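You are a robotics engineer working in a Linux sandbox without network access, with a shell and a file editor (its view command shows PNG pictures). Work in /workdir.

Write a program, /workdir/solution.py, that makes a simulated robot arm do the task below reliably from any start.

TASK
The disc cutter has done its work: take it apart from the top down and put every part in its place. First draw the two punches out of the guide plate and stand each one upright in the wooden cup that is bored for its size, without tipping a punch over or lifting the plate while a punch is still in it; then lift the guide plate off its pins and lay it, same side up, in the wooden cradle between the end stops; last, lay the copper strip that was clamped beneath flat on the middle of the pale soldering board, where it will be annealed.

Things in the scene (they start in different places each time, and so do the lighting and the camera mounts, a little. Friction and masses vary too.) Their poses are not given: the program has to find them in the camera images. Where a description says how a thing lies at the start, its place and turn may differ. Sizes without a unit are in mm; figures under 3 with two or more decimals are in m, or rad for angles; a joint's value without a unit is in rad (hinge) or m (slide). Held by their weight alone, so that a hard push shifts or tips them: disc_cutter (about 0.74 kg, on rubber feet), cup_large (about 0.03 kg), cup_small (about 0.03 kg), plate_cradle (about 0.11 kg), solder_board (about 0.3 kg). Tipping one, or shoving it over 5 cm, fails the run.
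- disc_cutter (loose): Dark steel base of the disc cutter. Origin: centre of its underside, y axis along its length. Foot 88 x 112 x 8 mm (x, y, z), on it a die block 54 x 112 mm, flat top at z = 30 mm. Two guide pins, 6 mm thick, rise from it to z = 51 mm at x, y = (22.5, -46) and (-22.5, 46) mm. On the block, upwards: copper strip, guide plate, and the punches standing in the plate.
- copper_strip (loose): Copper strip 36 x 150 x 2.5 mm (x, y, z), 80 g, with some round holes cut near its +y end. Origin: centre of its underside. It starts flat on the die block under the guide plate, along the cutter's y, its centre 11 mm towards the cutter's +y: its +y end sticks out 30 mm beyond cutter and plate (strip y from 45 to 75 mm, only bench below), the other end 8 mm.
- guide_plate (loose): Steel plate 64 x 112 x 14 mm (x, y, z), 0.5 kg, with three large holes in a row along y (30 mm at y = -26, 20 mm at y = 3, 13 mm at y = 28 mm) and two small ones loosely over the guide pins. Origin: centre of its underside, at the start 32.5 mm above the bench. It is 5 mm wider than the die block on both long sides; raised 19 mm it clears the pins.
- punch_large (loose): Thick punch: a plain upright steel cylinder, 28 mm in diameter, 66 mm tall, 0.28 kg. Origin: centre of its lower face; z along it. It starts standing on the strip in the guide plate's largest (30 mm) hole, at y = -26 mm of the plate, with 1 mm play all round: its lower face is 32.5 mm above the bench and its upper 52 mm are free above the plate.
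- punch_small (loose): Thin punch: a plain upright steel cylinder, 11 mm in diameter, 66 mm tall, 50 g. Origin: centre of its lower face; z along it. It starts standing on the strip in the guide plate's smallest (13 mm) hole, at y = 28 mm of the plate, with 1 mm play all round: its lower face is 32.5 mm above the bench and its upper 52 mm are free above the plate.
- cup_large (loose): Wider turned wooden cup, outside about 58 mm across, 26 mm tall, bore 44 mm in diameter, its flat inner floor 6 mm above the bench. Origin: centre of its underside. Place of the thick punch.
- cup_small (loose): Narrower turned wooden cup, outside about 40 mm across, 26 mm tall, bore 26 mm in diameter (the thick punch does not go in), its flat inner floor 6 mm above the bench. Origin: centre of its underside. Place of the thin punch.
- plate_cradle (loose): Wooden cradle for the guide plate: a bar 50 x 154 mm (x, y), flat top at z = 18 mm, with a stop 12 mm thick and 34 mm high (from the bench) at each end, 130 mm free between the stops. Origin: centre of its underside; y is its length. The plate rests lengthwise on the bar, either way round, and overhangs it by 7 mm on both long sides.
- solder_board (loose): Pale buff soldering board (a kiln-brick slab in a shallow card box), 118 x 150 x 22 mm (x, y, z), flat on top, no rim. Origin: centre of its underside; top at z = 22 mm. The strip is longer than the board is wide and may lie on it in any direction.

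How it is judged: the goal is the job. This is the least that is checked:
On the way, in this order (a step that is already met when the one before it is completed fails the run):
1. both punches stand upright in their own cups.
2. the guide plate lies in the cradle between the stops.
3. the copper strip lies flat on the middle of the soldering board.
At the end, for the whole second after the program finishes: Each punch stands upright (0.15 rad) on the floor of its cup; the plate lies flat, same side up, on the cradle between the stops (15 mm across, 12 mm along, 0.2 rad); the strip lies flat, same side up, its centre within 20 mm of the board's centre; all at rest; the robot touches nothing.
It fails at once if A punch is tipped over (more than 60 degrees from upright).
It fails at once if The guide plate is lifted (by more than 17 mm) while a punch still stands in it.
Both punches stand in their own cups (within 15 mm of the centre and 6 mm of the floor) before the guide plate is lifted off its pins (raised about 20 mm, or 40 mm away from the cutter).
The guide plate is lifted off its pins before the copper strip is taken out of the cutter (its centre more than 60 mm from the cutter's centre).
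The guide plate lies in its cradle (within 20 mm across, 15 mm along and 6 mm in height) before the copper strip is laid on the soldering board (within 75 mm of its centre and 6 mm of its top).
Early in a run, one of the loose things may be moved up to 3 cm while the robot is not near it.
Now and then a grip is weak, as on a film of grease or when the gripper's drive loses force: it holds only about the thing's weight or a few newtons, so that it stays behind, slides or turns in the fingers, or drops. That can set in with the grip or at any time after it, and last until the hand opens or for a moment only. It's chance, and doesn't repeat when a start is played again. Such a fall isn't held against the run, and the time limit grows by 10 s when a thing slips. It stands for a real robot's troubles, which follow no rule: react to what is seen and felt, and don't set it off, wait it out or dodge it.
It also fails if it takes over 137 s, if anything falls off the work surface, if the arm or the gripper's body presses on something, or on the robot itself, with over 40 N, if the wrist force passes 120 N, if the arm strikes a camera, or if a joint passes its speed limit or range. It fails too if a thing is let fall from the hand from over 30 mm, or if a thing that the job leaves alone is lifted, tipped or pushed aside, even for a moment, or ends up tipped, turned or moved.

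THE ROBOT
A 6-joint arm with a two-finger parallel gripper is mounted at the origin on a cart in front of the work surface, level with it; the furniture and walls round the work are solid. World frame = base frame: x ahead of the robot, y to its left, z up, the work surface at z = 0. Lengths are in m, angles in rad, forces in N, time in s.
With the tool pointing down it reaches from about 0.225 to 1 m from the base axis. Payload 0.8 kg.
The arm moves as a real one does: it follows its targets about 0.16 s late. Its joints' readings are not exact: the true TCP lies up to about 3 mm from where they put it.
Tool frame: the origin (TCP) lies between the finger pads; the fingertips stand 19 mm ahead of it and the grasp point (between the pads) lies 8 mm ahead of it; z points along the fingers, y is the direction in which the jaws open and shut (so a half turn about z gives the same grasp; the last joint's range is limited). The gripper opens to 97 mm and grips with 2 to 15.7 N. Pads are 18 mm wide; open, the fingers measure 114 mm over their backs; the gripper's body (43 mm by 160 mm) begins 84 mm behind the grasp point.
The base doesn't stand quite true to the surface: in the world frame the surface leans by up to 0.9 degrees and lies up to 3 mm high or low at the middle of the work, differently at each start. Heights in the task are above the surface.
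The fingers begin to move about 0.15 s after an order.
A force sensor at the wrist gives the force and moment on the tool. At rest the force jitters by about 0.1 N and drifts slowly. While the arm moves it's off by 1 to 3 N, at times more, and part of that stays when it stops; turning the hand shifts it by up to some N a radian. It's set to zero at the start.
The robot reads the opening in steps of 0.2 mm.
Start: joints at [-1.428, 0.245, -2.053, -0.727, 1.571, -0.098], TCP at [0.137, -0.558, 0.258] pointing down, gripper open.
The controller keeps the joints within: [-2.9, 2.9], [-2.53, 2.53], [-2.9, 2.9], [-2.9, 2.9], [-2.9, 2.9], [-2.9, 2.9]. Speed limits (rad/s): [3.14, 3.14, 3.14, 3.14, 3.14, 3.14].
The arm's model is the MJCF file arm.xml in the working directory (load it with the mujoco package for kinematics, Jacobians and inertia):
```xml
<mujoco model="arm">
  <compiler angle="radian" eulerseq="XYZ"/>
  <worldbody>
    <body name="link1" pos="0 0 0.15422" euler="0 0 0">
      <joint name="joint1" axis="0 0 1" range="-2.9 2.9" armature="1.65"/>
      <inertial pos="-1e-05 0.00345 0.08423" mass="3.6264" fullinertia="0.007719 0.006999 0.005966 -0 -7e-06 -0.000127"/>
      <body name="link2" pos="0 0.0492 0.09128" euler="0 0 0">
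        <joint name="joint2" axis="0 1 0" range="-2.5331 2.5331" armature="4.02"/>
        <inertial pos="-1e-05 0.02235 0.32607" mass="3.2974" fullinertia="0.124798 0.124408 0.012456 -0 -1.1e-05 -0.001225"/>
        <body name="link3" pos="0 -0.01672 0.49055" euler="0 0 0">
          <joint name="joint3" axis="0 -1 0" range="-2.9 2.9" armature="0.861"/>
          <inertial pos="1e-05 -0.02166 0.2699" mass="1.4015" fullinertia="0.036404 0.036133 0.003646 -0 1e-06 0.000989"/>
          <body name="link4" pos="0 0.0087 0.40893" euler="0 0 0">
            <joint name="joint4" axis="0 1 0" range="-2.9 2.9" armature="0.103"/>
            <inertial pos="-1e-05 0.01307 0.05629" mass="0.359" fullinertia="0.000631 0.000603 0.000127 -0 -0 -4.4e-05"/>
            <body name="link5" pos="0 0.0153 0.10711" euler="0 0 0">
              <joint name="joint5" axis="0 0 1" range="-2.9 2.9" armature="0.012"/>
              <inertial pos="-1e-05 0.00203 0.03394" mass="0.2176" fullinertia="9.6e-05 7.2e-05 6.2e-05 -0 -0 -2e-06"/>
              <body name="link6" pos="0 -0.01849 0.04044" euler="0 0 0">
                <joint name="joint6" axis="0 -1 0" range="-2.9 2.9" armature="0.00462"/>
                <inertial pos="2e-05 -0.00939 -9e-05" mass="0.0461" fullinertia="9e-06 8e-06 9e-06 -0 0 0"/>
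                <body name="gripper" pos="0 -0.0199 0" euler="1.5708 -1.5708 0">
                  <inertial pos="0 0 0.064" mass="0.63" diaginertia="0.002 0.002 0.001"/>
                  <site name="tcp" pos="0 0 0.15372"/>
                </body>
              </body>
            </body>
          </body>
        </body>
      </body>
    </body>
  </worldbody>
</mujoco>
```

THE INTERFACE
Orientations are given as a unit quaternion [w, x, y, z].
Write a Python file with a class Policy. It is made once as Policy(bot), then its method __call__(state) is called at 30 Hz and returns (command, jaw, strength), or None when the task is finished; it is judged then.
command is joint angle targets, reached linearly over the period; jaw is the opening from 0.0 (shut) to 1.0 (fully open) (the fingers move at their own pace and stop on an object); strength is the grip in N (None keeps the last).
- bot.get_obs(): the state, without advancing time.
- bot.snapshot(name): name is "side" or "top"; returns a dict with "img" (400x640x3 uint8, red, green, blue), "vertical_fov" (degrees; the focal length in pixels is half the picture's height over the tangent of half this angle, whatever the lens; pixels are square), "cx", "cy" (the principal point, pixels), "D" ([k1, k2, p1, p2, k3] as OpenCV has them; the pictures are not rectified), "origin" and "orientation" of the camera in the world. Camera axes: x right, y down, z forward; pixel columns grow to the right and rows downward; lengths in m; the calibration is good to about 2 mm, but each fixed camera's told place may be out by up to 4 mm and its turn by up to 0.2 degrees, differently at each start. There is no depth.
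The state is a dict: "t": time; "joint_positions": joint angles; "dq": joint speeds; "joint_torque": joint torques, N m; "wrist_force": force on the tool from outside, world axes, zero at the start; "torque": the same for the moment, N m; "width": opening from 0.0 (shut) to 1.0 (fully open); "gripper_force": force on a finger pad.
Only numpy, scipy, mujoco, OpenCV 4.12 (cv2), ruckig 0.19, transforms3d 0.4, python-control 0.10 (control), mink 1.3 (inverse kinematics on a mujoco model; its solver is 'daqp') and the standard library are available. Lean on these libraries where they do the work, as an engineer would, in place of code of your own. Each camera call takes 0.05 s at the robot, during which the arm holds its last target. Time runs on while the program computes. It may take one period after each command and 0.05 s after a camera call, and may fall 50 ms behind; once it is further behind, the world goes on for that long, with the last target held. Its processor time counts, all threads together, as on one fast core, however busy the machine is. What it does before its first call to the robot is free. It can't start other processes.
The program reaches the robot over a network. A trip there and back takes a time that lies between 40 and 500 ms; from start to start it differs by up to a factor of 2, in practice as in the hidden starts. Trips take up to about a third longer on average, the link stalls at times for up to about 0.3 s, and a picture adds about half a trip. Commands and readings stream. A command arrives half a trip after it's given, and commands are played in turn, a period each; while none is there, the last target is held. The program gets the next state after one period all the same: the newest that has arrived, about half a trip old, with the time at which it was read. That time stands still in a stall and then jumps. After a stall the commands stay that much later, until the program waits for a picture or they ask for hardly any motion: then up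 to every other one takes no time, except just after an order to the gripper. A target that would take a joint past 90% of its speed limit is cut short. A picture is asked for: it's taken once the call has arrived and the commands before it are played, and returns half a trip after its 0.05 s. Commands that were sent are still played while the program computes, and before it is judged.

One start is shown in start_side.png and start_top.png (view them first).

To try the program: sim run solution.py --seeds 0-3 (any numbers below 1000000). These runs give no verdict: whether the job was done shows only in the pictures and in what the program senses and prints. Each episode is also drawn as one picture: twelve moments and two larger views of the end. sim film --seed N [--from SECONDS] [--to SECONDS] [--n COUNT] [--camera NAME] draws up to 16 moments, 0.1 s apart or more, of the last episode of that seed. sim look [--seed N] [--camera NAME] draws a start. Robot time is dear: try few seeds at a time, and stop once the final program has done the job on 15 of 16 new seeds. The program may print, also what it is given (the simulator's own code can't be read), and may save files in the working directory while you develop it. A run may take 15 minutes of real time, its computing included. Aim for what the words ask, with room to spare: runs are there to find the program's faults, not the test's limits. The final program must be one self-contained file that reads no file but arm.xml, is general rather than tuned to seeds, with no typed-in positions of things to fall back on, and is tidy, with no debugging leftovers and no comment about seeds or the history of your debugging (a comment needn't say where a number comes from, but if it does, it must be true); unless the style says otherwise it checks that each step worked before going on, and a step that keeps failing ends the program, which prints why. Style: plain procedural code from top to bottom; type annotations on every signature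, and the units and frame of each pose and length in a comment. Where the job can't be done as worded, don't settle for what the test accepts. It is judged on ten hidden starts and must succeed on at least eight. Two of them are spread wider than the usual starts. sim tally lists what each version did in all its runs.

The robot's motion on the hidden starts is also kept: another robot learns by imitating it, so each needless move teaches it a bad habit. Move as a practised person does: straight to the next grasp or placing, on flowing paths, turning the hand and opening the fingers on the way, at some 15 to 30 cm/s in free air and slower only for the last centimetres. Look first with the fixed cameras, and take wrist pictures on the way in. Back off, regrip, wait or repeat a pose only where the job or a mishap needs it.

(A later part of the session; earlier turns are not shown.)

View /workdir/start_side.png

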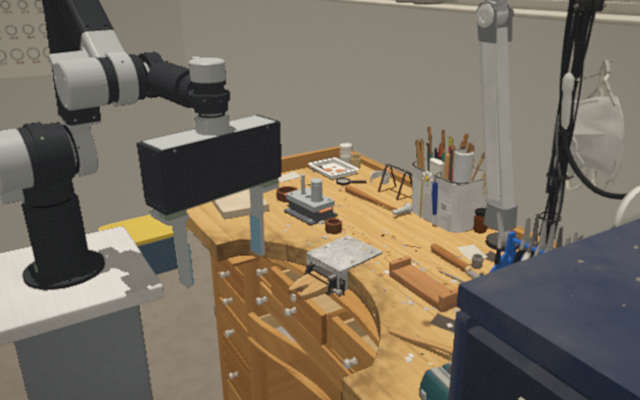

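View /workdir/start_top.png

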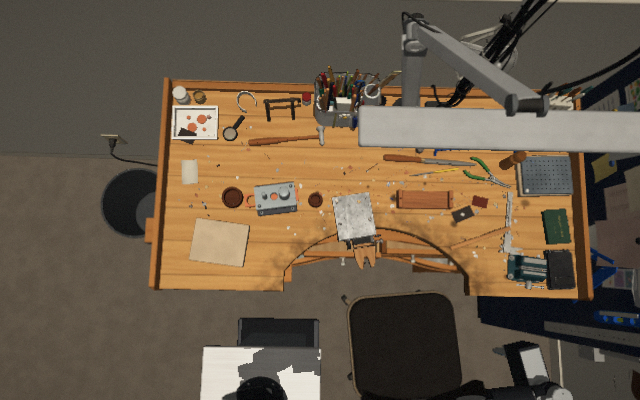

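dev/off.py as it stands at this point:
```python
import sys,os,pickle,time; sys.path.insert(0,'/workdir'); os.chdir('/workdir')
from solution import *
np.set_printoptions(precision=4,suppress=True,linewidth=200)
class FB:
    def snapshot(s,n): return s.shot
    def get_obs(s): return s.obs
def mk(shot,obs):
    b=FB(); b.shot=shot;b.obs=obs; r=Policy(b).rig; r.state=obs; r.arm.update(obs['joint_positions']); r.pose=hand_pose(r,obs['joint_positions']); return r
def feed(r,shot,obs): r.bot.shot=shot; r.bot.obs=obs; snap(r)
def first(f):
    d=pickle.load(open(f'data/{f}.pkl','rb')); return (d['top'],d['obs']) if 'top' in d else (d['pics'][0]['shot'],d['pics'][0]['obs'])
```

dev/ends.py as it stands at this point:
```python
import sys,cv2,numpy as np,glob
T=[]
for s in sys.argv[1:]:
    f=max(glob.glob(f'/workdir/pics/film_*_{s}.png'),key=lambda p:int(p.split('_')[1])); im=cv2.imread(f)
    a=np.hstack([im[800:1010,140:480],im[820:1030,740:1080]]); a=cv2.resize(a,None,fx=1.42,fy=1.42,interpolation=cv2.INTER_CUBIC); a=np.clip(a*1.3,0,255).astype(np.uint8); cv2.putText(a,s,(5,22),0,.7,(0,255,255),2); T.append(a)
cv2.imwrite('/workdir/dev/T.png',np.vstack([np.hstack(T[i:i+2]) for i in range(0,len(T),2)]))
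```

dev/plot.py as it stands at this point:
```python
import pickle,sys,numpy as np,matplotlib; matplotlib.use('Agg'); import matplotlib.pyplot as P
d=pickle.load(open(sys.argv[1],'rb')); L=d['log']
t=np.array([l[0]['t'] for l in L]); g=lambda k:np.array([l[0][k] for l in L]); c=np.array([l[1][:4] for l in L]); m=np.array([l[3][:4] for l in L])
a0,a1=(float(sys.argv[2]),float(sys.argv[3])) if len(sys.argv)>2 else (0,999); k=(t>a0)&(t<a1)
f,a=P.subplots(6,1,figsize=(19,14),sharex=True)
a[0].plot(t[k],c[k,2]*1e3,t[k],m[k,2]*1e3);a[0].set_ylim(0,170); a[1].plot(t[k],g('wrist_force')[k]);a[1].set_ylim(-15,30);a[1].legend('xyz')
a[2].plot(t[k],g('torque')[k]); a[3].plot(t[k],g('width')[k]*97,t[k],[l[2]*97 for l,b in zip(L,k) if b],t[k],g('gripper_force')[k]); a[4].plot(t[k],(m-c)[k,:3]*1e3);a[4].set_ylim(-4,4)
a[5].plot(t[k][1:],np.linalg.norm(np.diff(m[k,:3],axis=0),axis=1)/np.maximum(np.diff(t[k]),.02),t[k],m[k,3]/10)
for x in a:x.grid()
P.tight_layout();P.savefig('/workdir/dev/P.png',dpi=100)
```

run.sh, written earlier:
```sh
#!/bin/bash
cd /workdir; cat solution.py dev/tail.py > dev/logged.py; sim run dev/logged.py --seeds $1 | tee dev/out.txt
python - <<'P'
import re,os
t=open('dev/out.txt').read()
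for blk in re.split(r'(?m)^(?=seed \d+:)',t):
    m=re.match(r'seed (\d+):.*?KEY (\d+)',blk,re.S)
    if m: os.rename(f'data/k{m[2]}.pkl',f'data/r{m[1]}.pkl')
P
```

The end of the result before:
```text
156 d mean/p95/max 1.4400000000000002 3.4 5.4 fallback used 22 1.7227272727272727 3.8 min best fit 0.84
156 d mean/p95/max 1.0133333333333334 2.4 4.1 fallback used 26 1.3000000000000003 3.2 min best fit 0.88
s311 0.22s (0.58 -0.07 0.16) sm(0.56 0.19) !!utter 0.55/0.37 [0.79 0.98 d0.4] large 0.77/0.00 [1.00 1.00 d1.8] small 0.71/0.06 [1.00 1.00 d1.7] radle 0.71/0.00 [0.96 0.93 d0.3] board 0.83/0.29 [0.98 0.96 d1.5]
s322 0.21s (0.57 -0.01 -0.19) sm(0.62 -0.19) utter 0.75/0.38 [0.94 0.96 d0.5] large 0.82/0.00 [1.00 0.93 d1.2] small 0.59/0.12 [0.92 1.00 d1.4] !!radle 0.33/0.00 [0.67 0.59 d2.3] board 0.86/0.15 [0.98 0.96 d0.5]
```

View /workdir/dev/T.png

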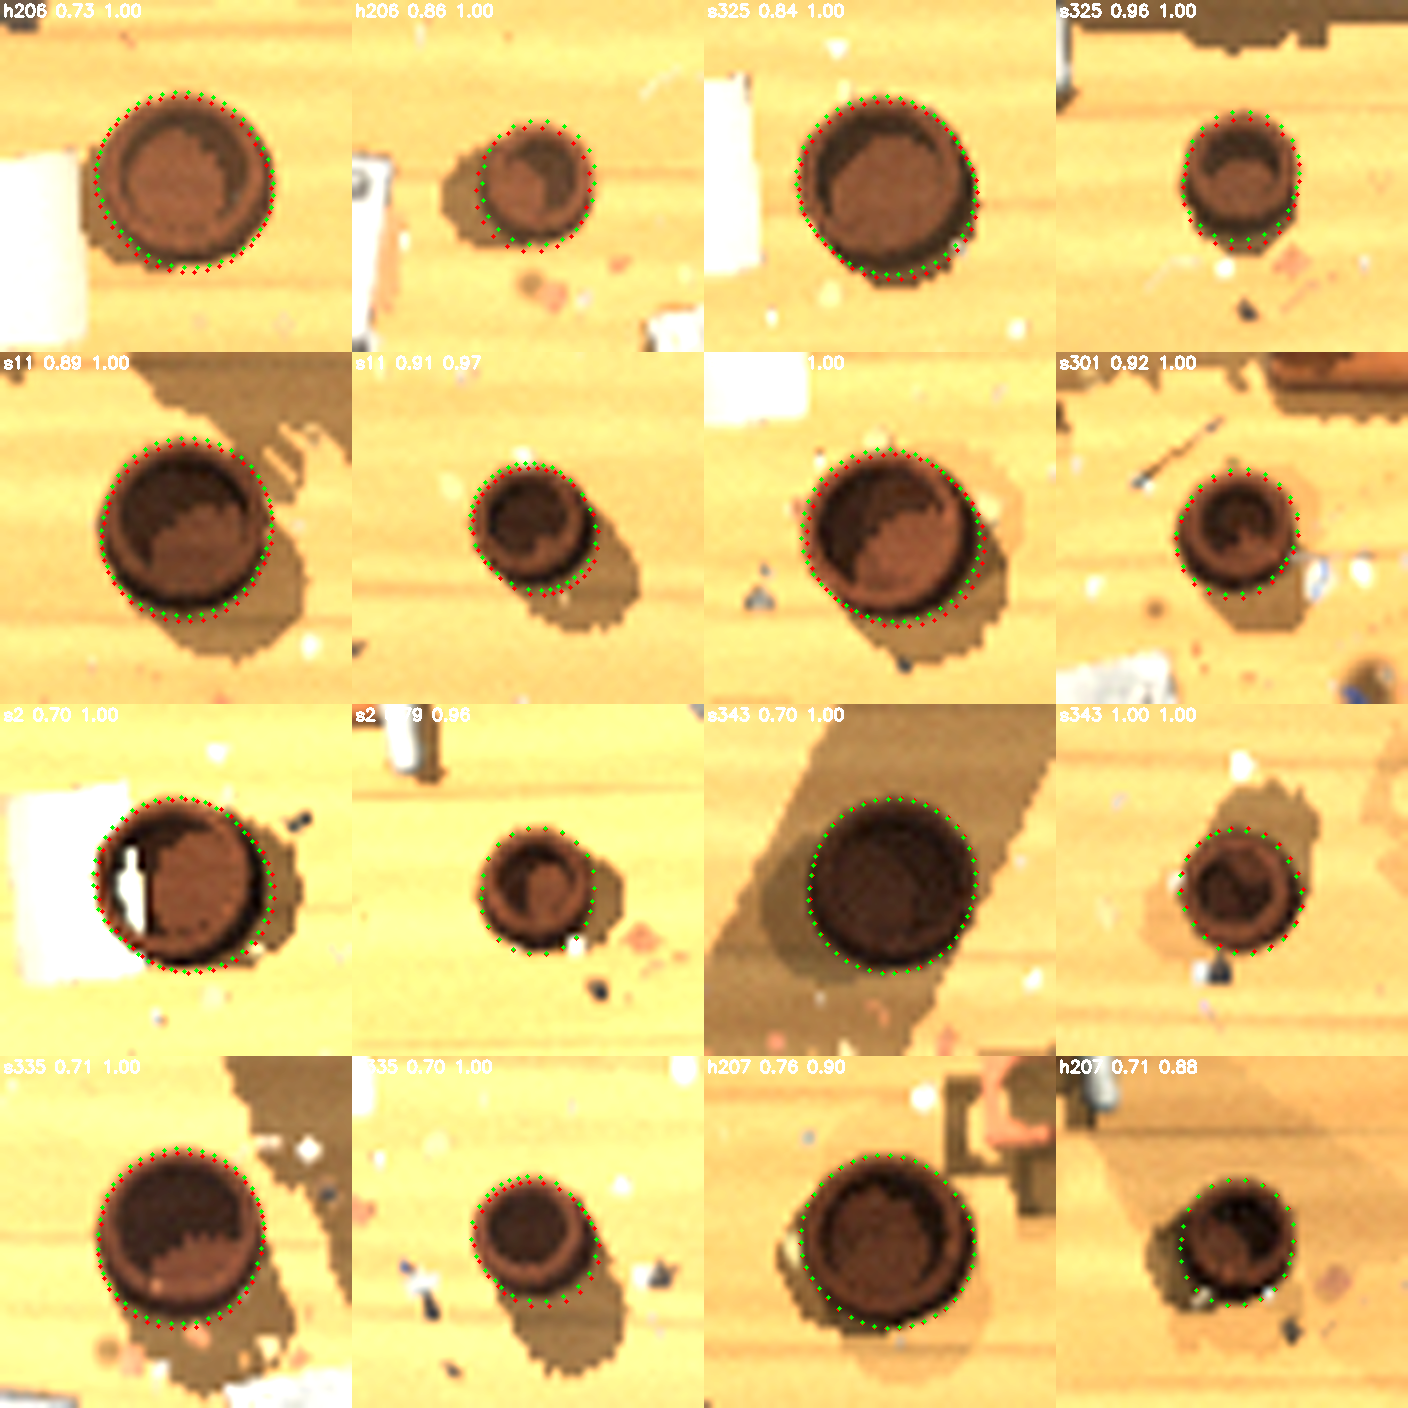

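```bash
cd /workdir/dev && cat tail.py; python - <<'E'
import pickle
d=pickle.load(open('/workdir/data/r4.pkl','rb')); print(d.keys()); 
for p in d['pics']: print({k:(v if k not in('shot','obs','poses') else '') for k,v in p.items()}, p['obs']['t'])
E
```

```text


import pickle as _pk, time as _tm, traceback as _tb
_P=Policy; _snap=snap
class _Bot:
    def __init__(s,b): s.b=b; s.pics=[]
    def get_obs(s): return s.b.get_obs()
    def snapshot(s,n):
        p=s.b.snapshot(n); s.pics.append(dict(cam=n,shot=p,obs=s.b.get_obs(),poses={k:v.copy() for k,v in s.rig.poses.items()},stowed=list(s.rig.stowed))); return p
_travel=travel
def travel(rig,legs,held=None):
    r=yield from _travel(rig,legs,held)
    if r!='arrived': print('  t=%.1f %s z=%.1f (goal %.1f) w=%.1f'%(rig.state['t'],r,height_now(rig)*1e3,legs[-1].goal[2]*1e3,opening_now(rig)*1e3))
    return r
class Policy(_P):
    def __init__(s,bot):
        s.b=_Bot(bot); super().__init__(s.b); s.b.rig=s.rig; s.log=[]; s.prev={}
    def __call__(s,st):
        try: o=super().__call__(st)
        except Exception: print(_tb.format_exc()); o=None
        r=s.rig
        for k in HOMES+['cutter']:
            if k in r.poses:
                if k in s.prev and np.hypot(*(s.prev[k]-r.poses[k])[:2])>.002: print('  t=%.1f %s moved'%(st['t'],k),((r.poses[k]-s.prev[k])*1e3).round(1))
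                s.prev[k]=r.poses[k].copy()
        s.log.append((st,r.pose.copy(),r.opening/.097,hand_pose(r,st['joint_positions'])))
        if o is None:
            key='%d'%(s.b.pics[0]['shot']['origin'][0]*1e7); print('KEY',key,'offset',None if r.offset is None else (r.offset[:2]*1e3).round(1))
            _pk.dump(dict(log=s.log,pics=s.b.pics,poses=r.poses,offset=r.offset),open('/workdir/data/k%s.pkl'%key,'wb'))
        return o
dict_keys(['log', 'pics', 'poses', 'offset'])
{'cam': 'top', 'shot': '', 'obs': '', 'poses': '', 'stowed': []} 0.1667
{'cam': 'top', 'shot': '', 'obs': '', 'poses': '', 'stowed': []} 3.8083
{'cam': 'top', 'shot': '', 'obs': '', 'poses': '', 'stowed': []} 5.025
{'cam': 'top', 'shot': '', 'obs': '', 'poses': '', 'stowed': ['punch_large']} 9.0833
{'cam': 'top', 'shot': '', 'obs': '', 'poses': '', 'stowed': ['punch_large']} 11.8833
{'cam': 'top', 'shot': '', 'obs': '', 'poses': '', 'stowed': ['punch_large', 'punch_small']} 15.7417
{'cam': 'top', 'shot': '', 'obs': '', 'poses': '', 'stowed': ['punch_large', 'punch_small']} 18.575
{'cam': 'top', 'shot': '', 'obs': '', 'poses': '', 'stowed': ['punch_large', 'punch_small', 'plate']} 22.6333
{'cam': 'top', 'shot': '', 'obs': '', 'poses': '', 'stowed': ['punch_large', 'punch_small', 'plate']} 26.225
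{'cam': 'top', 'shot': '', 'obs': '', 'poses': '', 'stowed': ['punch_large', 'punch_small', 'plate', 'strip']} 32.9
```

```bash
cd /workdir/dev && cat > replay.py <<'E'
from off import *
import sys
for f in sys.argv[1:]:
    d=pickle.load(open(f'data/{f}.pkl','rb')); P=[p for p in d['pics'] if p['cam']=='top']
    r=mk(P[0]['shot'],P[0]['obs']); survey(r); print('==',f)
    for i,p in enumerate(P[1:]):
        for n in p['stowed']:
            if n not in r.stowed: r.stowed.append(n); r.loose.add(n); r.poses[n]=at_height(r.poses[PARTS[n].home],PARTS[n].seat); new=True; break
        else: new=False
        old={k:v.copy() for k,v in r.poses.items()}
        r.bot.shot,r.bot.obs=p['shot'],p['obs']; t=time.process_time(); look(r); o=''
        if i==0: o+=' off %s %s cut %s'%(measure_offset(r),None if r.offset is None else (r.offset[:2]*1e3).round(1),follow_cutter(r))
        if new: follow_cutter_parts(r)
        S={n[-5:]:seen_at_home(r,n) for n in r.stowed}; t=time.process_time()-t
        if 'plate' in r.stowed:
            h=at_height(r.poses['cradle'],.018); q,fit=find(r.view,'plate',.018,near=h,within=.016)
            if q is not None: o+=' plate fit %.2f sight %.2f %s'%(fit,in_sight(r.view,'plate',h),(to_local(h,q)[:2]*1e3).round(1))
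        mv={k:round(1e3*np.hypot(*(r.poses[k]-old[k])[:2]),1) for k in HOMES+['cutter','strip'] if np.hypot(*(r.poses[k]-old[k])[:2])>.0015}
        print(' %.1f %.2fs'%(p['obs']['t'],t),''.join({True:'T',False:'F!!',None:'-'}[v] for v in S.values()),{k:float(v) for k,v in mv.items()} or '',o)
E
OMP_NUM_THREADS=1 python replay.py r0 r1 r2 r3 r4 r5 r6 r7 r8 r9 r10 r11
```

```text
== r0
 3.8 0.10s  {'cup_small': 14.7}  off True [-2.1  1.7] cut True
 4.8 0.06s   
 9.2 0.07s -  
 11.8 0.06s T  
 16.3 0.08s T-  
 19.0 0.07s TT  
 24.7 0.07s TT-   plate fit 0.90 sight 0.23 [-0.5 -1.1]
 29.3 0.07s TTT   plate fit 0.98 sight 1.00 [ 0.1 -2.4]
 33.9 0.04s TTT-   plate fit 0.98 sight 1.00 [ 0.1 -2.4]
 35.7 0.05s TTTT   plate fit 0.98 sight 1.00 [ 0.1 -2.4]
== r1
 4.0 0.09s    off True [ 3.5 -2.4] cut True
 5.9 0.07s  {'cup_large': 20.9} 
 8.1 0.06s   
 12.3 0.07s -  
 15.0 0.07s T  
 19.4 0.08s T-  
 22.0 0.08s TT  
 26.2 0.07s TT-   plate fit 0.94 sight 0.37 [3.1 0.9]
 30.4 0.07s TT-   plate fit 1.00 sight 0.55 [3.5 1. ]
 35.9 0.04s TTT-   plate fit 1.00 sight 1.00 [3. 1.]
 37.8 0.04s -TTT   plate fit 1.00 sight 1.00 [3.  0.9]
== r2
 3.8 0.12s  {'cradle': 28.6}  off True [-2.6  1.1] cut True
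 4.9 0.06s   
 9.4 0.07s -  
 11.8 0.07s T  
 16.3 0.09s T-  
 19.2 0.07s TT  
 23.1 0.07s TT- {'strip': 1.5}  plate fit 0.94 sight 0.39 [2.7 1. ]
 26.9 0.08s TTT   plate fit 0.97 sight 0.77 [2.7 1.6]
 32.7 0.04s TTT-   plate fit 1.00 sight 1.00 [2.7 1.5]
 36.0 0.04s T-TT   plate fit 1.00 sight 1.00 [2.7 1.5]
== r3
 3.7 0.08s    off True [0.8 3.8] cut True
 4.9 0.06s  {'cup_large': 19.9} 
 9.3 0.07s -  
 12.0 0.07s T  
 15.8 0.07s T  
 20.0 0.07s T  
 23.4 0.07s T  
 26.4 0.07s T  
 30.8 0.08s T-  
 33.6 0.08s TT  
 38.0 0.06s T--   plate fit 0.97 sight 0.40 [ 2.2 -0.2]
 42.2 0.08s TTT   plate fit 1.00 sight 1.00 [ 2.3 -0.1]
 47.8 0.04s TTT-   plate fit 1.00 sight 1.00 [ 2.3 -0. ]
 50.0 0.04s -TTT   plate fit 1.00 sight 1.00 [ 2.3 -0.1]
== r4
 3.8 0.09s    off True [5.1 1.4] cut True
 5.0 0.07s  {'cup_large': 18.3} 
 9.1 0.08s -  
 11.9 0.08s T  
 15.7 0.09s T-  
 18.6 0.08s TT  
 22.6 0.08s TT-   plate fit 0.97 sight 0.40 [3.2 1. ]
 26.2 0.08s TTT   plate fit 1.00 sight 0.88 [2.9 0.6]
 32.9 0.05s TTTT   plate fit 1.00 sight 1.00 [2.8 0.6]
== r5
 3.8 0.09s  {'cup_small': 23.5}  off True [2.5 2.6] cut True
 4.8 0.06s   
 9.5 0.08s -  
 12.4 0.07s T  
 16.1 0.08s T-  
 18.9 0.08s TT  
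 24.4 0.08s TT-   plate fit 0.73 sight 0.47 [-0.8  1.5]
 29.2 0.08s TTT   plate fit 0.99 sight 1.00 [-0.6  1.4]
 34.9 0.05s TTTT   plate fit 0.99 sight 1.00 [-0.6  1.4]
== r6
 3.7 0.08s    off True [0.8 2.6] cut True
 4.9 0.07s  {'cup_large': 19.9} 
 8.8 0.06s   
 11.0 0.06s   
 15.4 0.07s -  
 18.2 0.06s T  
 22.6 0.07s T-  
 25.5 0.08s TT  
 29.6 0.09s TT- {'strip': 3.9}  plate fit 0.92 sight 0.40 [3.5 0.9]
 33.2 0.07s TTT   plate fit 1.00 sight 1.00 [3.  0.4]
 40.4 0.04s -TTT   plate fit 1.00 sight 1.00 [3.  0.4]
== r7
 4.1 0.09s  {'board': 24.2}  off True [0.8 1.8] cut True
 5.2 0.05s   
 9.0 0.07s -  
 12.1 0.07s T  
 16.1 0.08s T-  
 19.0 0.08s TT  
 23.4 0.08s TT-   plate fit 1.00 sight 0.38 [ 4.4 -1.2]
 26.8 0.06s TT-   plate fit 0.97 sight 0.32 [ 4.6 -0.1]
 34.4 0.05s TTTT   plate fit 1.00 sight 1.00 [ 3.7 -0.8]
== r8
 4.2 0.09s  {'cup_large': 17.7}  off True [1.8 3.6] cut True
 5.4 0.05s   
 10.0 0.07s -  
 12.6 0.05s -  
 16.9 0.08s T-  
 19.9 0.07s TT  
 24.1 0.07s TT-   plate fit 1.00 sight 0.41 [3.9 0.6]
 28.3 0.06s TT-   plate fit 1.00 sight 0.18 [4.6 1.2]
 35.8 0.05s TTTT   plate fit 1.00 sight 1.00 [4. 1.]
== r9
 3.7 0.10s  {'cup_small': 23.7}  off True [-4.5 -0.1] cut True
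 4.8 0.05s   
 8.8 0.09s -  
 11.5 0.07s T  
 15.4 0.09s T-  
 18.2 0.09s TT  
 22.9 0.08s TT- {'strip': 3.9}  plate fit 0.97 sight 0.33 [ 3.  -0.6]
 27.6 0.08s TTT   plate fit 1.00 sight 1.00 [ 2.1 -1.5]
 33.5 0.05s TTTT   plate fit 1.00 sight 1.00 [ 2.1 -1.4]
== r10
 3.5 0.09s    off True [1.4 1.2] cut True
 4.5 0.10s  {'board': 16.8} 
 9.4 0.09s -  
 12.1 0.08s T  
 16.5 0.09s T-  
 19.3 0.08s TT  
 24.1 0.08s TT-   plate fit 0.95 sight 0.22 [ 3.1 -1. ]
 28.4 0.08s TTT   plate fit 0.90 sight 1.00 [ 2.  -2.2]
 34.0 0.05s TTTT   plate fit 0.90 sight 1.00 [ 2.  -2.3]
== r11
 3.5 0.11s  {'cup_large': 21.9}  off True [5.9 1.8] cut True
 4.9 0.06s   
 8.7 0.07s -  
 11.4 0.07s T  
 15.5 0.09s T-  
 18.3 0.08s TT  
 23.0 0.08s TT-   plate fit 0.96 sight 0.29 [ 2.1 -0.8]
 27.7 0.08s TTT   plate fit 0.98 sight 1.00 [ 1.8 -1.9]
 33.9 0.05s TTTT   plate fit 0.98 sight 1.00 [ 1.8 -1.9]
```

```bash
cd /workdir && dev/run.sh 304,316,334,322 && python dev/ends.py 304 316 334 322
```

View /workdir/dev/T.png

```text
seed 304: ran (43.28 s, 0.88 s of it while the program computed)
  peaks (forces smoothed over 0.04 s; joint_speed as a share of its limit): {'wrist_N': 20.43, 'joint_speed': 0.45}
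  printed:
      t=4.8 board moved [ 11.9 -11.8   0.    0. ]
      t=11.0 touched z=31.4 (goal 28.0) w=10.9
      t=15.4 lost z=109.9 (goal 28.0) w=0.5
    punch_large: it slipped from the fingers
      t=23.3 touched z=43.5 (goal 28.0) w=28.0
      t=31.6 touched z=9.3 (goal -2.0) w=64.2
      t=36.0 touched z=31.9 (goal 20.0) w=46.1
      t=39.5 touched z=25.5 (goal 8.0) w=35.9
    done: every part is in its place
    KEY 2979410 offset [ 2.6 -2.2]
seed 316: ran (35.32 s, 0.83 s of it while the program computed)
  peaks (forces smoothed over 0.04 s; joint_speed as a share of its limit): {'wrist_N': 21.15, 'joint_speed': 0.42}
  printed:
      t=4.5 cup_small moved [ 4.9 28.   0.   0. ]
      t=8.5 touched z=44.2 (goal 28.0) w=28.0
      t=15.4 touched z=41.2 (goal 28.0) w=10.9
      t=15.8 cutter moved [-2.3  0.1  0.   4.8]
      t=22.9 touched z=15.2 (goal -2.0) w=64.2
      t=27.2 touched z=31.7 (goal 20.0) w=46.1
      t=31.6 touched z=21.5 (goal 8.0) w=35.7
    done: every part is in its place
    KEY 2817411 offset [3.  0.3]
seed 334: ran (38.2 s, 0.91 s of it while the program computed)
  peaks (forces smoothed over 0.04 s; joint_speed as a share of its limit): {'wrist_N': 21.22, 'joint_speed': 0.46}
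  printed:
      t=5.0 cradle moved [-1.1 27.3  0.  -5.8]
      t=9.5 touched z=45.3 (goal 28.0) w=10.9
      t=16.4 touched z=40.7 (goal 28.0) w=28.0
      t=24.3 touched z=17.2 (goal -2.0) w=64.2
      t=29.7 touched z=27.4 (goal 20.0) w=45.9
      t=34.2 touched z=16.2 (goal 8.0) w=35.7
    done: every part is in its place
    KEY 3205573 offset [-3.7  0.4]
seed 322: ran (36.83 s, 0.95 s of it while the program computed)
  peaks (forces smoothed over 0.04 s; joint_speed as a share of its limit): {'wrist_N': 27.53, 'joint_speed': 0.44}
  printed:
      t=4.6 board moved [-27.4  11.8   0.    1.7]
      t=9.7 touched z=38.8 (goal 28.0) w=28.0
      t=16.3 touched z=44.6 (goal 28.0) w=10.9
      t=19.1 cup_small moved [ 1.9 -0.7  0.   0. ]
      t=23.8 touched z=17.5 (goal -2.0) w=64.2
      t=28.6 touched z=30.9 (goal 20.0) w=46.1
      t=33.0 touched z=20.9 (goal 8.0) w=35.9
    done: every part is in its place
    KEY 2982166 offset [0.5 5.8]
seed 304 drawn, picture: /workdir/pics/film_117_304.png
seed 316 drawn, picture: /workdir/pics/film_117_316.png
seed 322 drawn, picture: /workdir/pics/film_117_322.png
seed 334 drawn, picture: /workdir/pics/film_117_334.png
4 run
```

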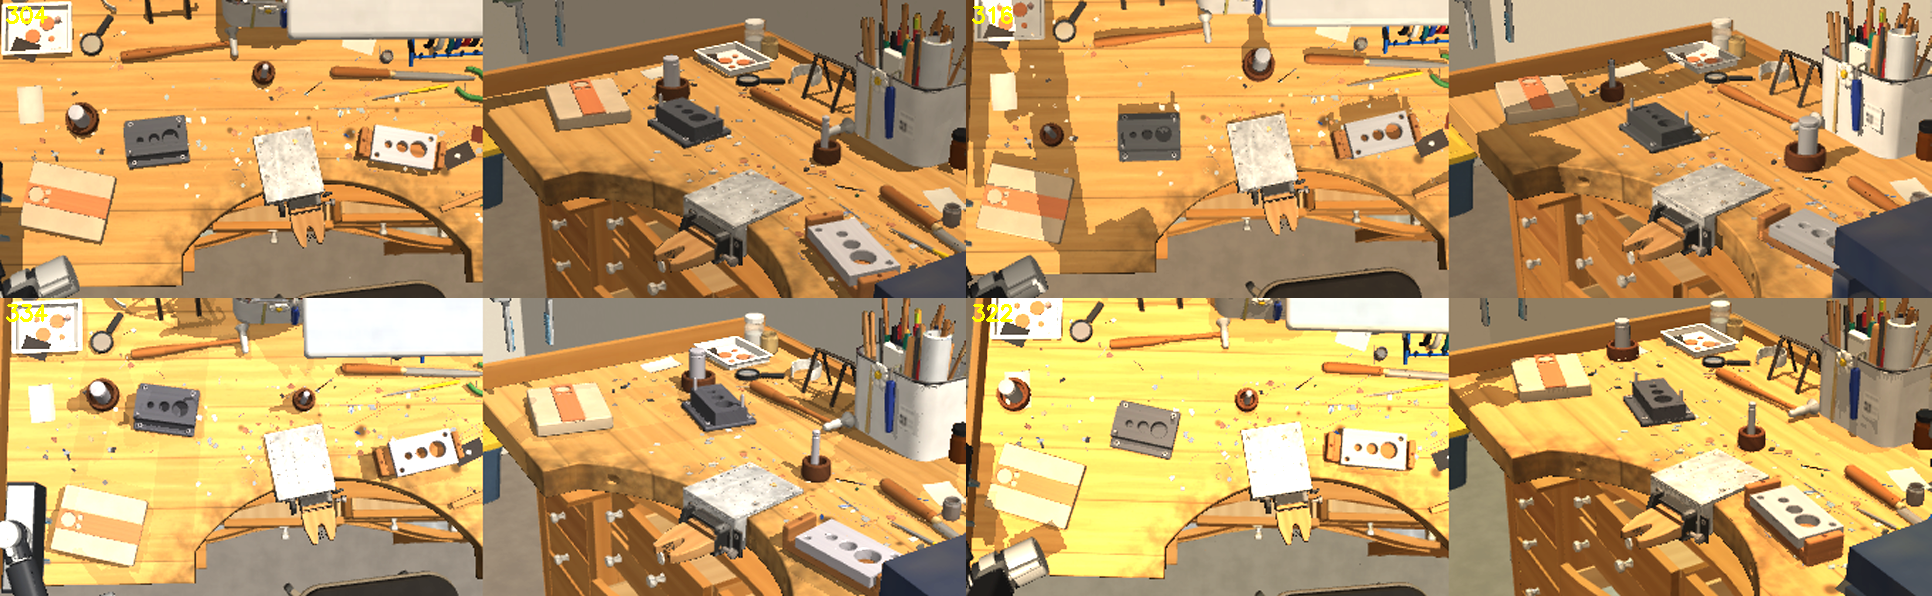

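```bash
cd /workdir && python dev/plot.py data/r304.pkl 6 18 2>&1 || cat dev/plot.py
```

View /workdir/dev/P.png

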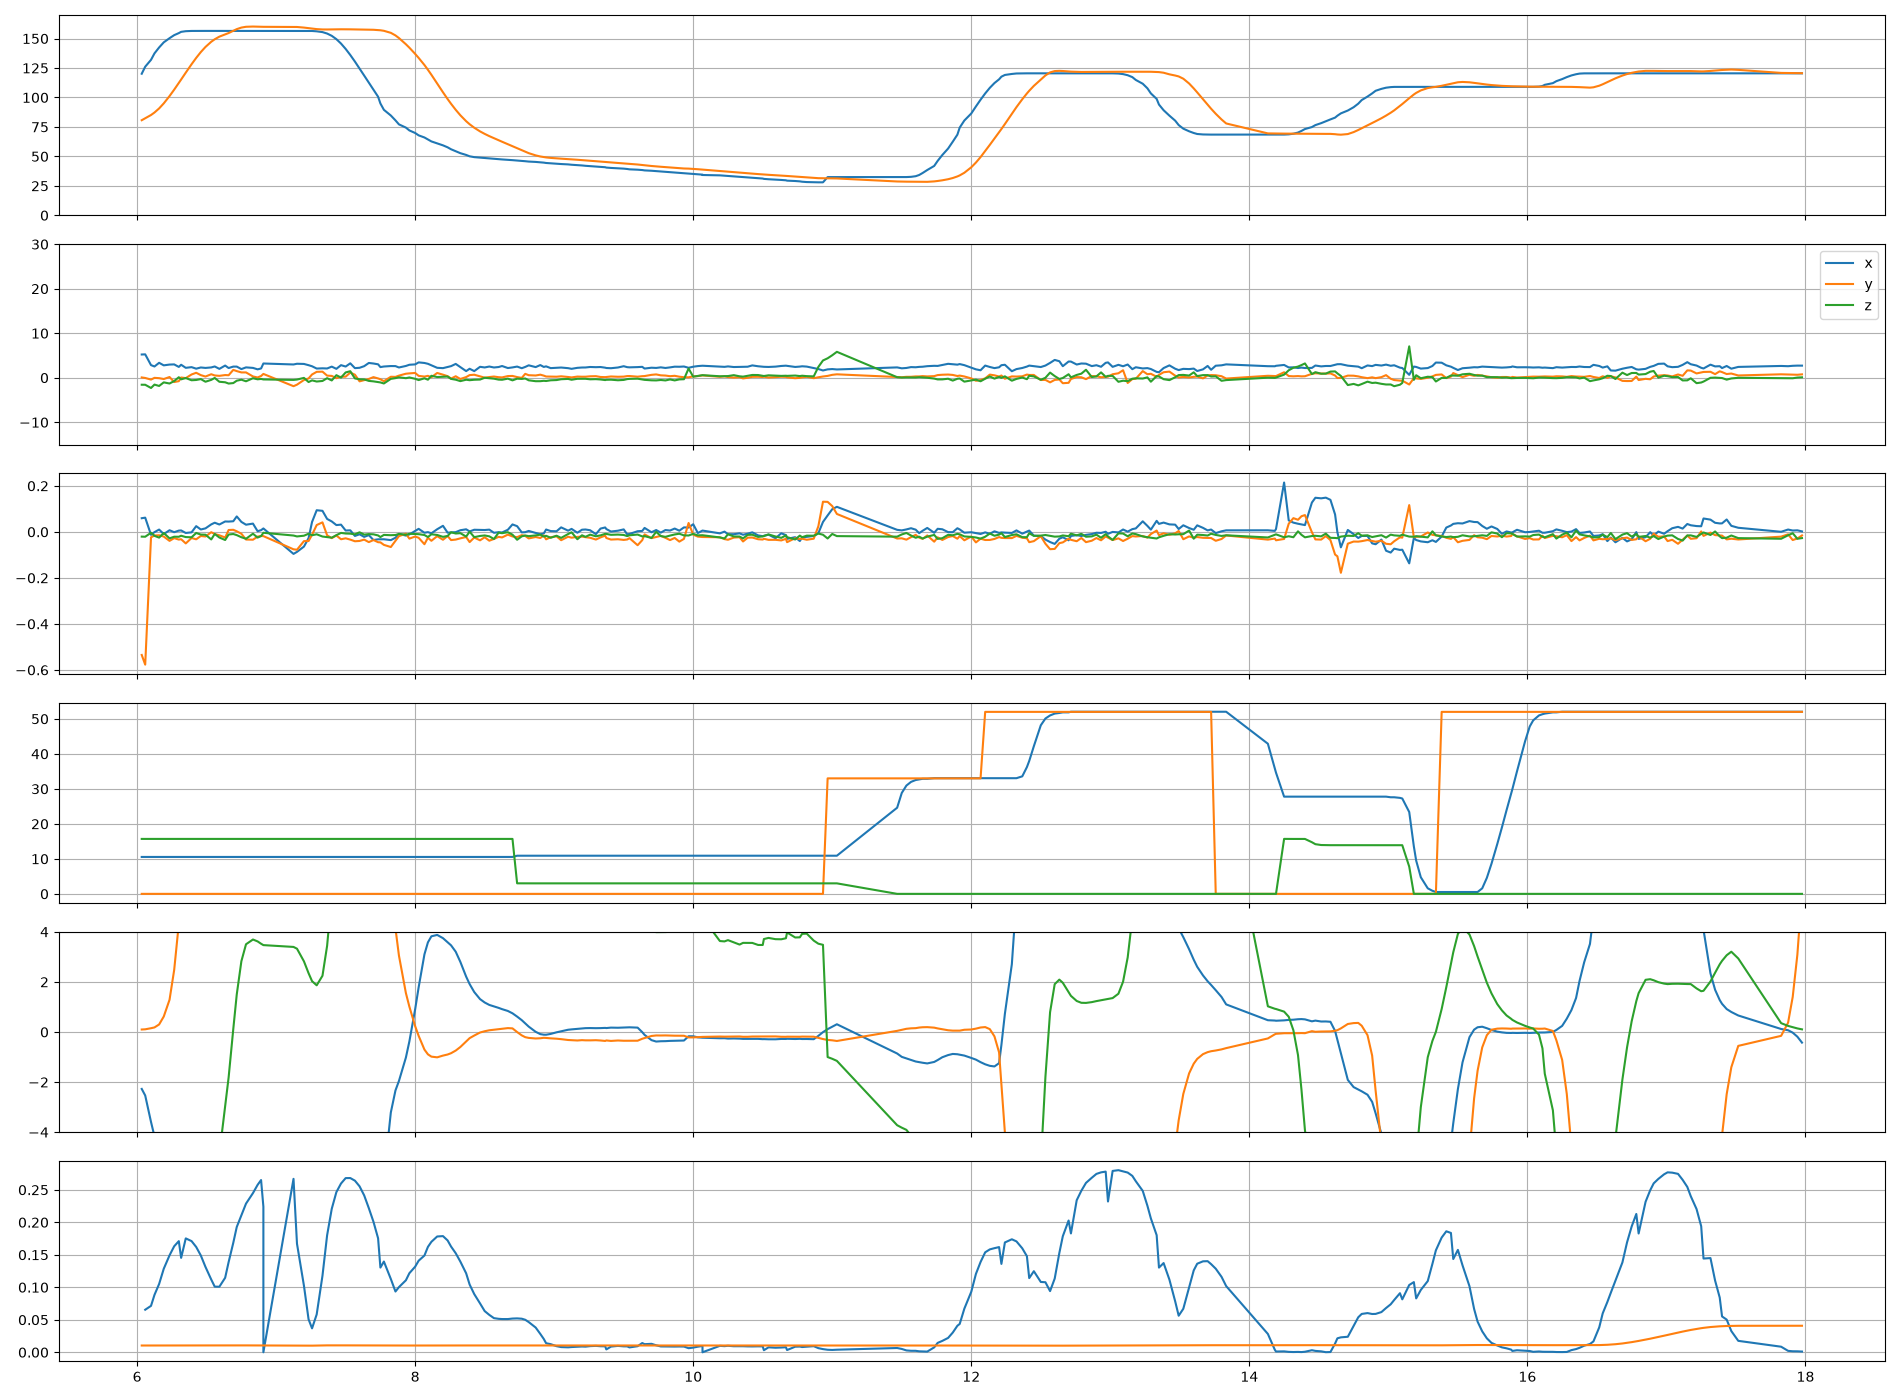

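```bash
cd /workdir && awk 'length>120{print FILENAME": "FNR}' solution.py; python - <<'E'
import ast,re
src=open('solution.py').read(); t=ast.parse(src)
for n in ast.walk(t):
    if isinstance(n,ast.FunctionDef):
        if n.returns is None or any(a.annotation is None and a.arg!='self' for a in n.args.args): print('anno',n.name)
        if len(re.findall(r'\b'+n.name+r'\b',src))<2 and not n.name.startswith('__'): print('unused',n.name)
for m in re.finditer(r'(?m)^([A-Z_]+) =',src):
    if len(re.findall(r'\b'+m[1]+r'\b',src))<2: print('unused',m[1])
for k in re.findall(r'(?m)^        "(\w+)": ',src):
    if src.count('"%s"'%k)<2: print('unused colour',k)
E
grep -n -i 'seed\|debug\|todo' solution.py; sim run solution.py --seeds 400-407
```

```text
seed 400: ran (36.23 s, 0.68 s of it while the program computed)
  peaks (forces smoothed over 0.04 s; joint_speed as a share of its limit): {'wrist_N': 19.57, 'joint_speed': 0.45}
  printed:
    done: every part is in its place
seed 401: ran (37.14 s, 1.07 s of it while the program computed)
  peaks (forces smoothed over 0.04 s; joint_speed as a share of its limit): {'wrist_N': 23.04, 'joint_speed': 0.48}
  printed:
    done: every part is in its place
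seed 402: ran (35.73 s, 0.85 s of it while the program computed)
  peaks (forces smoothed over 0.04 s; joint_speed as a share of its limit): {'wrist_N': 22.17, 'joint_speed': 0.44}
  printed:
    done: every part is in its place
seed 403: ran (39.66 s, 0.95 s of it while the program computed)
  peaks (forces smoothed over 0.04 s; joint_speed as a share of its limit): {'wrist_N': 30.32, 'joint_speed': 0.41}
  printed:
    done: every part is in its place
seed 404: ran (35.9 s, 0.89 s of it while the program computed)
  peaks (forces smoothed over 0.04 s; joint_speed as a share of its limit): {'wrist_N': 18.99, 'joint_speed': 0.46}
  printed:
    done: every part is in its place
seed 405: ran (36.37 s, 0.69 s of it while the program computed)
  peaks (forces smoothed over 0.04 s; joint_speed as a share of its limit): {'wrist_N': 27.76, 'joint_speed': 0.48}
  printed:
    done: every part is in its place
seed 406: ran (37.22 s, 0.59 s of it while the program computed)
  peaks (forces smoothed over 0.04 s; joint_speed as a share of its limit): {'wrist_N': 23.72, 'joint_speed': 0.49}
  printed:
    punch_small: the fingers lost their force
    done: every part is in its place
seed 407: ran (37.98 s, 0.62 s of it while the program computed)
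  peaks (forces smoothed over 0.04 s; joint_speed as a share of its limit): {'wrist_N': 20.92, 'joint_speed': 0.47}
  printed:
    done: every part is in its place
seed 400 drawn, picture: /workdir/pics/film_125_400.png
seed 401 drawn, picture: /workdir/pics/film_125_401.png
seed 402 drawn, picture: /workdir/pics/film_125_402.png
seed 403 drawn, picture: /workdir/pics/film_125_403.png
seed 404 drawn, picture: /workdir/pics/film_125_404.png
seed 405 drawn, picture: /workdir/pics/film_125_405.png
seed 406 drawn, picture: /workdir/pics/film_125_406.png
seed 407 drawn, picture: /workdir/pics/film_125_407.png
8 run
```

```bash
cd /workdir && python dev/ends.py 400 401 402 403 404 405 406 407
```

View /workdir/dev/T.png

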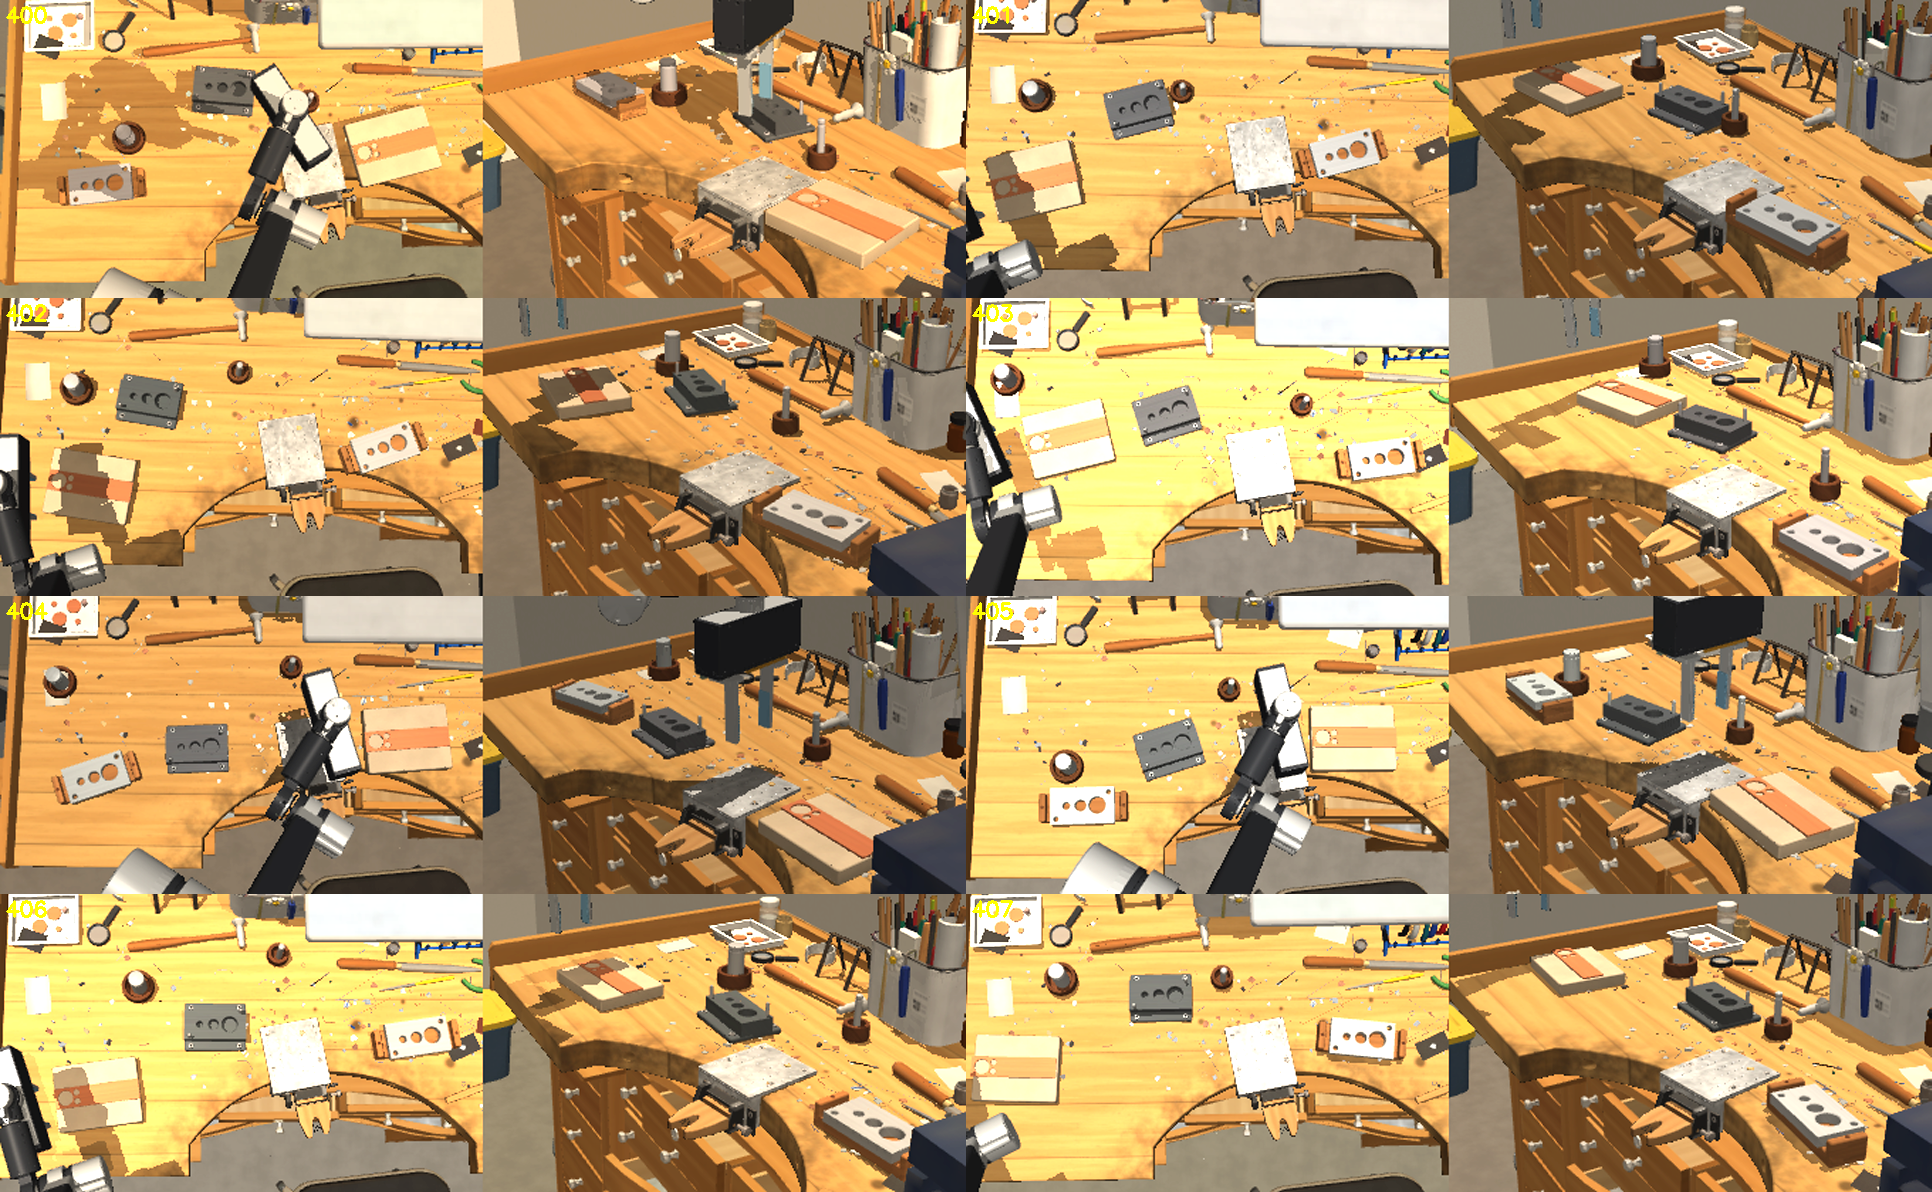

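```bash
cd /workdir && sim run solution.py --seeds 408-415 | grep -v drawn; python dev/ends.py 408 409 410 411 412 413 414 415; sim tally | tail -3
```

View /workdir/dev/T.png

```text
seed 408: ran (35.55 s, 0.8 s of it while the program computed)
  peaks (forces smoothed over 0.04 s; joint_speed as a share of its limit): {'wrist_N': 23.64, 'joint_speed': 0.4}
  printed:
    done: every part is in its place
seed 409: ran (37.71 s, 0.88 s of it while the program computed)
  peaks (forces smoothed over 0.04 s; joint_speed as a share of its limit): {'wrist_N': 25.8, 'joint_speed': 0.44}
  printed:
    done: every part is in its place
seed 410: ran (37.44 s, 0.71 s of it while the program computed)
  peaks (forces smoothed over 0.04 s; joint_speed as a share of its limit): {'wrist_N': 21.46, 'joint_speed': 0.46}
  printed:
    punch_small: the fingers lost their force
    done: every part is in its place
seed 411: ran (37.73 s, 0.8 s of it while the program computed)
  peaks (forces smoothed over 0.04 s; joint_speed as a share of its limit): {'wrist_N': 28.06, 'joint_speed': 0.4}
  printed:
    done: every part is in its place
seed 412: ran (36.48 s, 0.66 s of it while the program computed)
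  peaks (forces smoothed over 0.04 s; joint_speed as a share of its limit): {'wrist_N': 28.47, 'joint_speed': 0.39}
  printed:
    done: every part is in its place
seed 413: ran (41.55 s, 0.74 s of it while the program computed)
  peaks (forces smoothed over 0.04 s; joint_speed as a share of its limit): {'wrist_N': 20.24, 'joint_speed': 0.47}
  printed:
    punch_large: it slipped from the fingers
    done: every part is in its place
seed 414: ran (36.79 s, 0.96 s of it while the program computed)
  peaks (forces smoothed over 0.04 s; joint_speed as a share of its limit): {'wrist_N': 23.18, 'joint_speed': 0.44}
  printed:
    done: every part is in its place
seed 415: ran (35.44 s, 0.79 s of it while the program computed)
  peaks (forces smoothed over 0.04 s; joint_speed as a share of its limit): {'wrist_N': 22.96, 'joint_speed': 0.41}
  printed:
    done: every part is in its place
8 run
version 12, dev/probe.py: 48 runs, on seeds 300-347; peak wrist force 0 N, highest fall 0 mm
version 13, dev/logged.py: 4 runs, on seeds 304,316,322,334; peak wrist force 28 N, highest fall 0 mm
version 14, solution.py as it stands: 16 runs, on seeds 400-415; peak wrist force 30 N, highest fall 0 mm
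```

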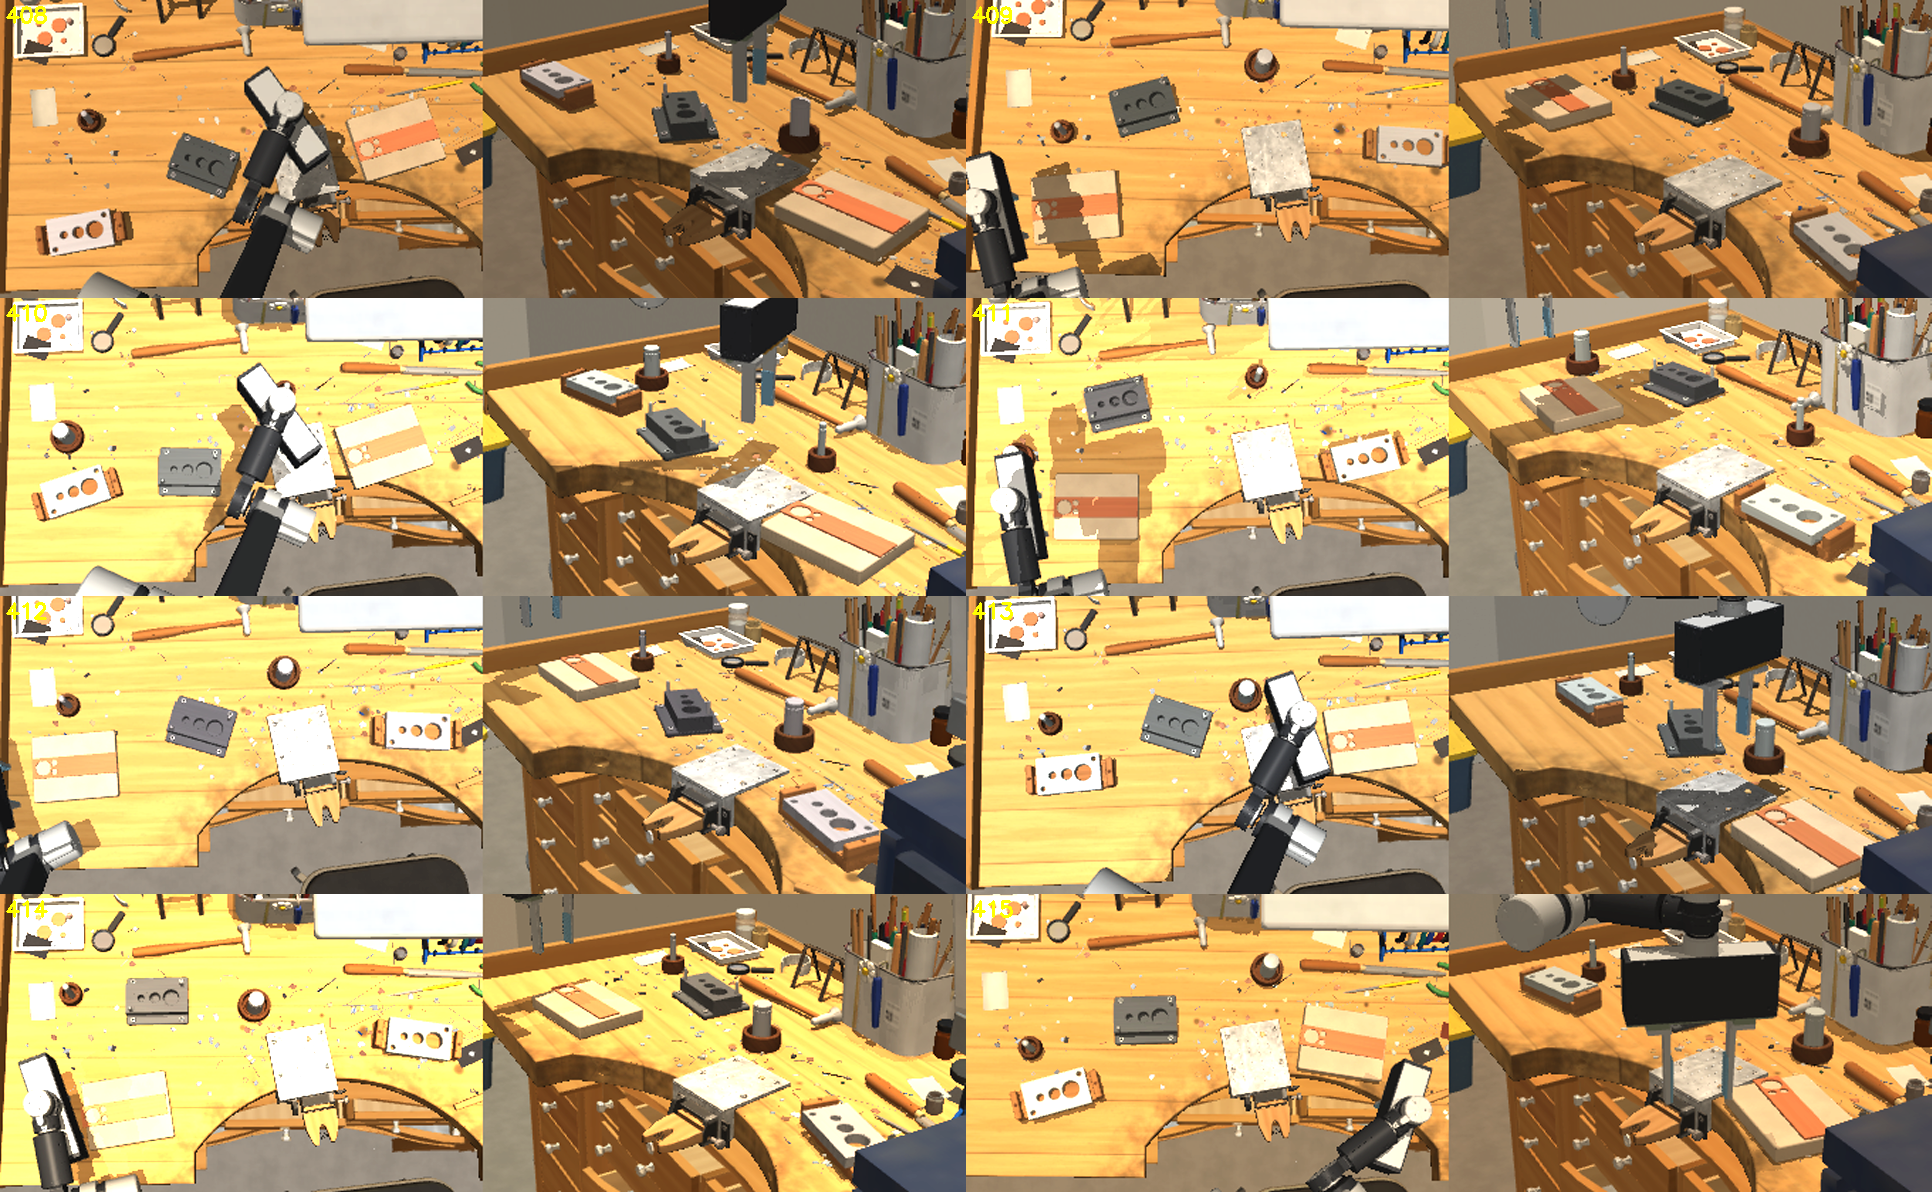

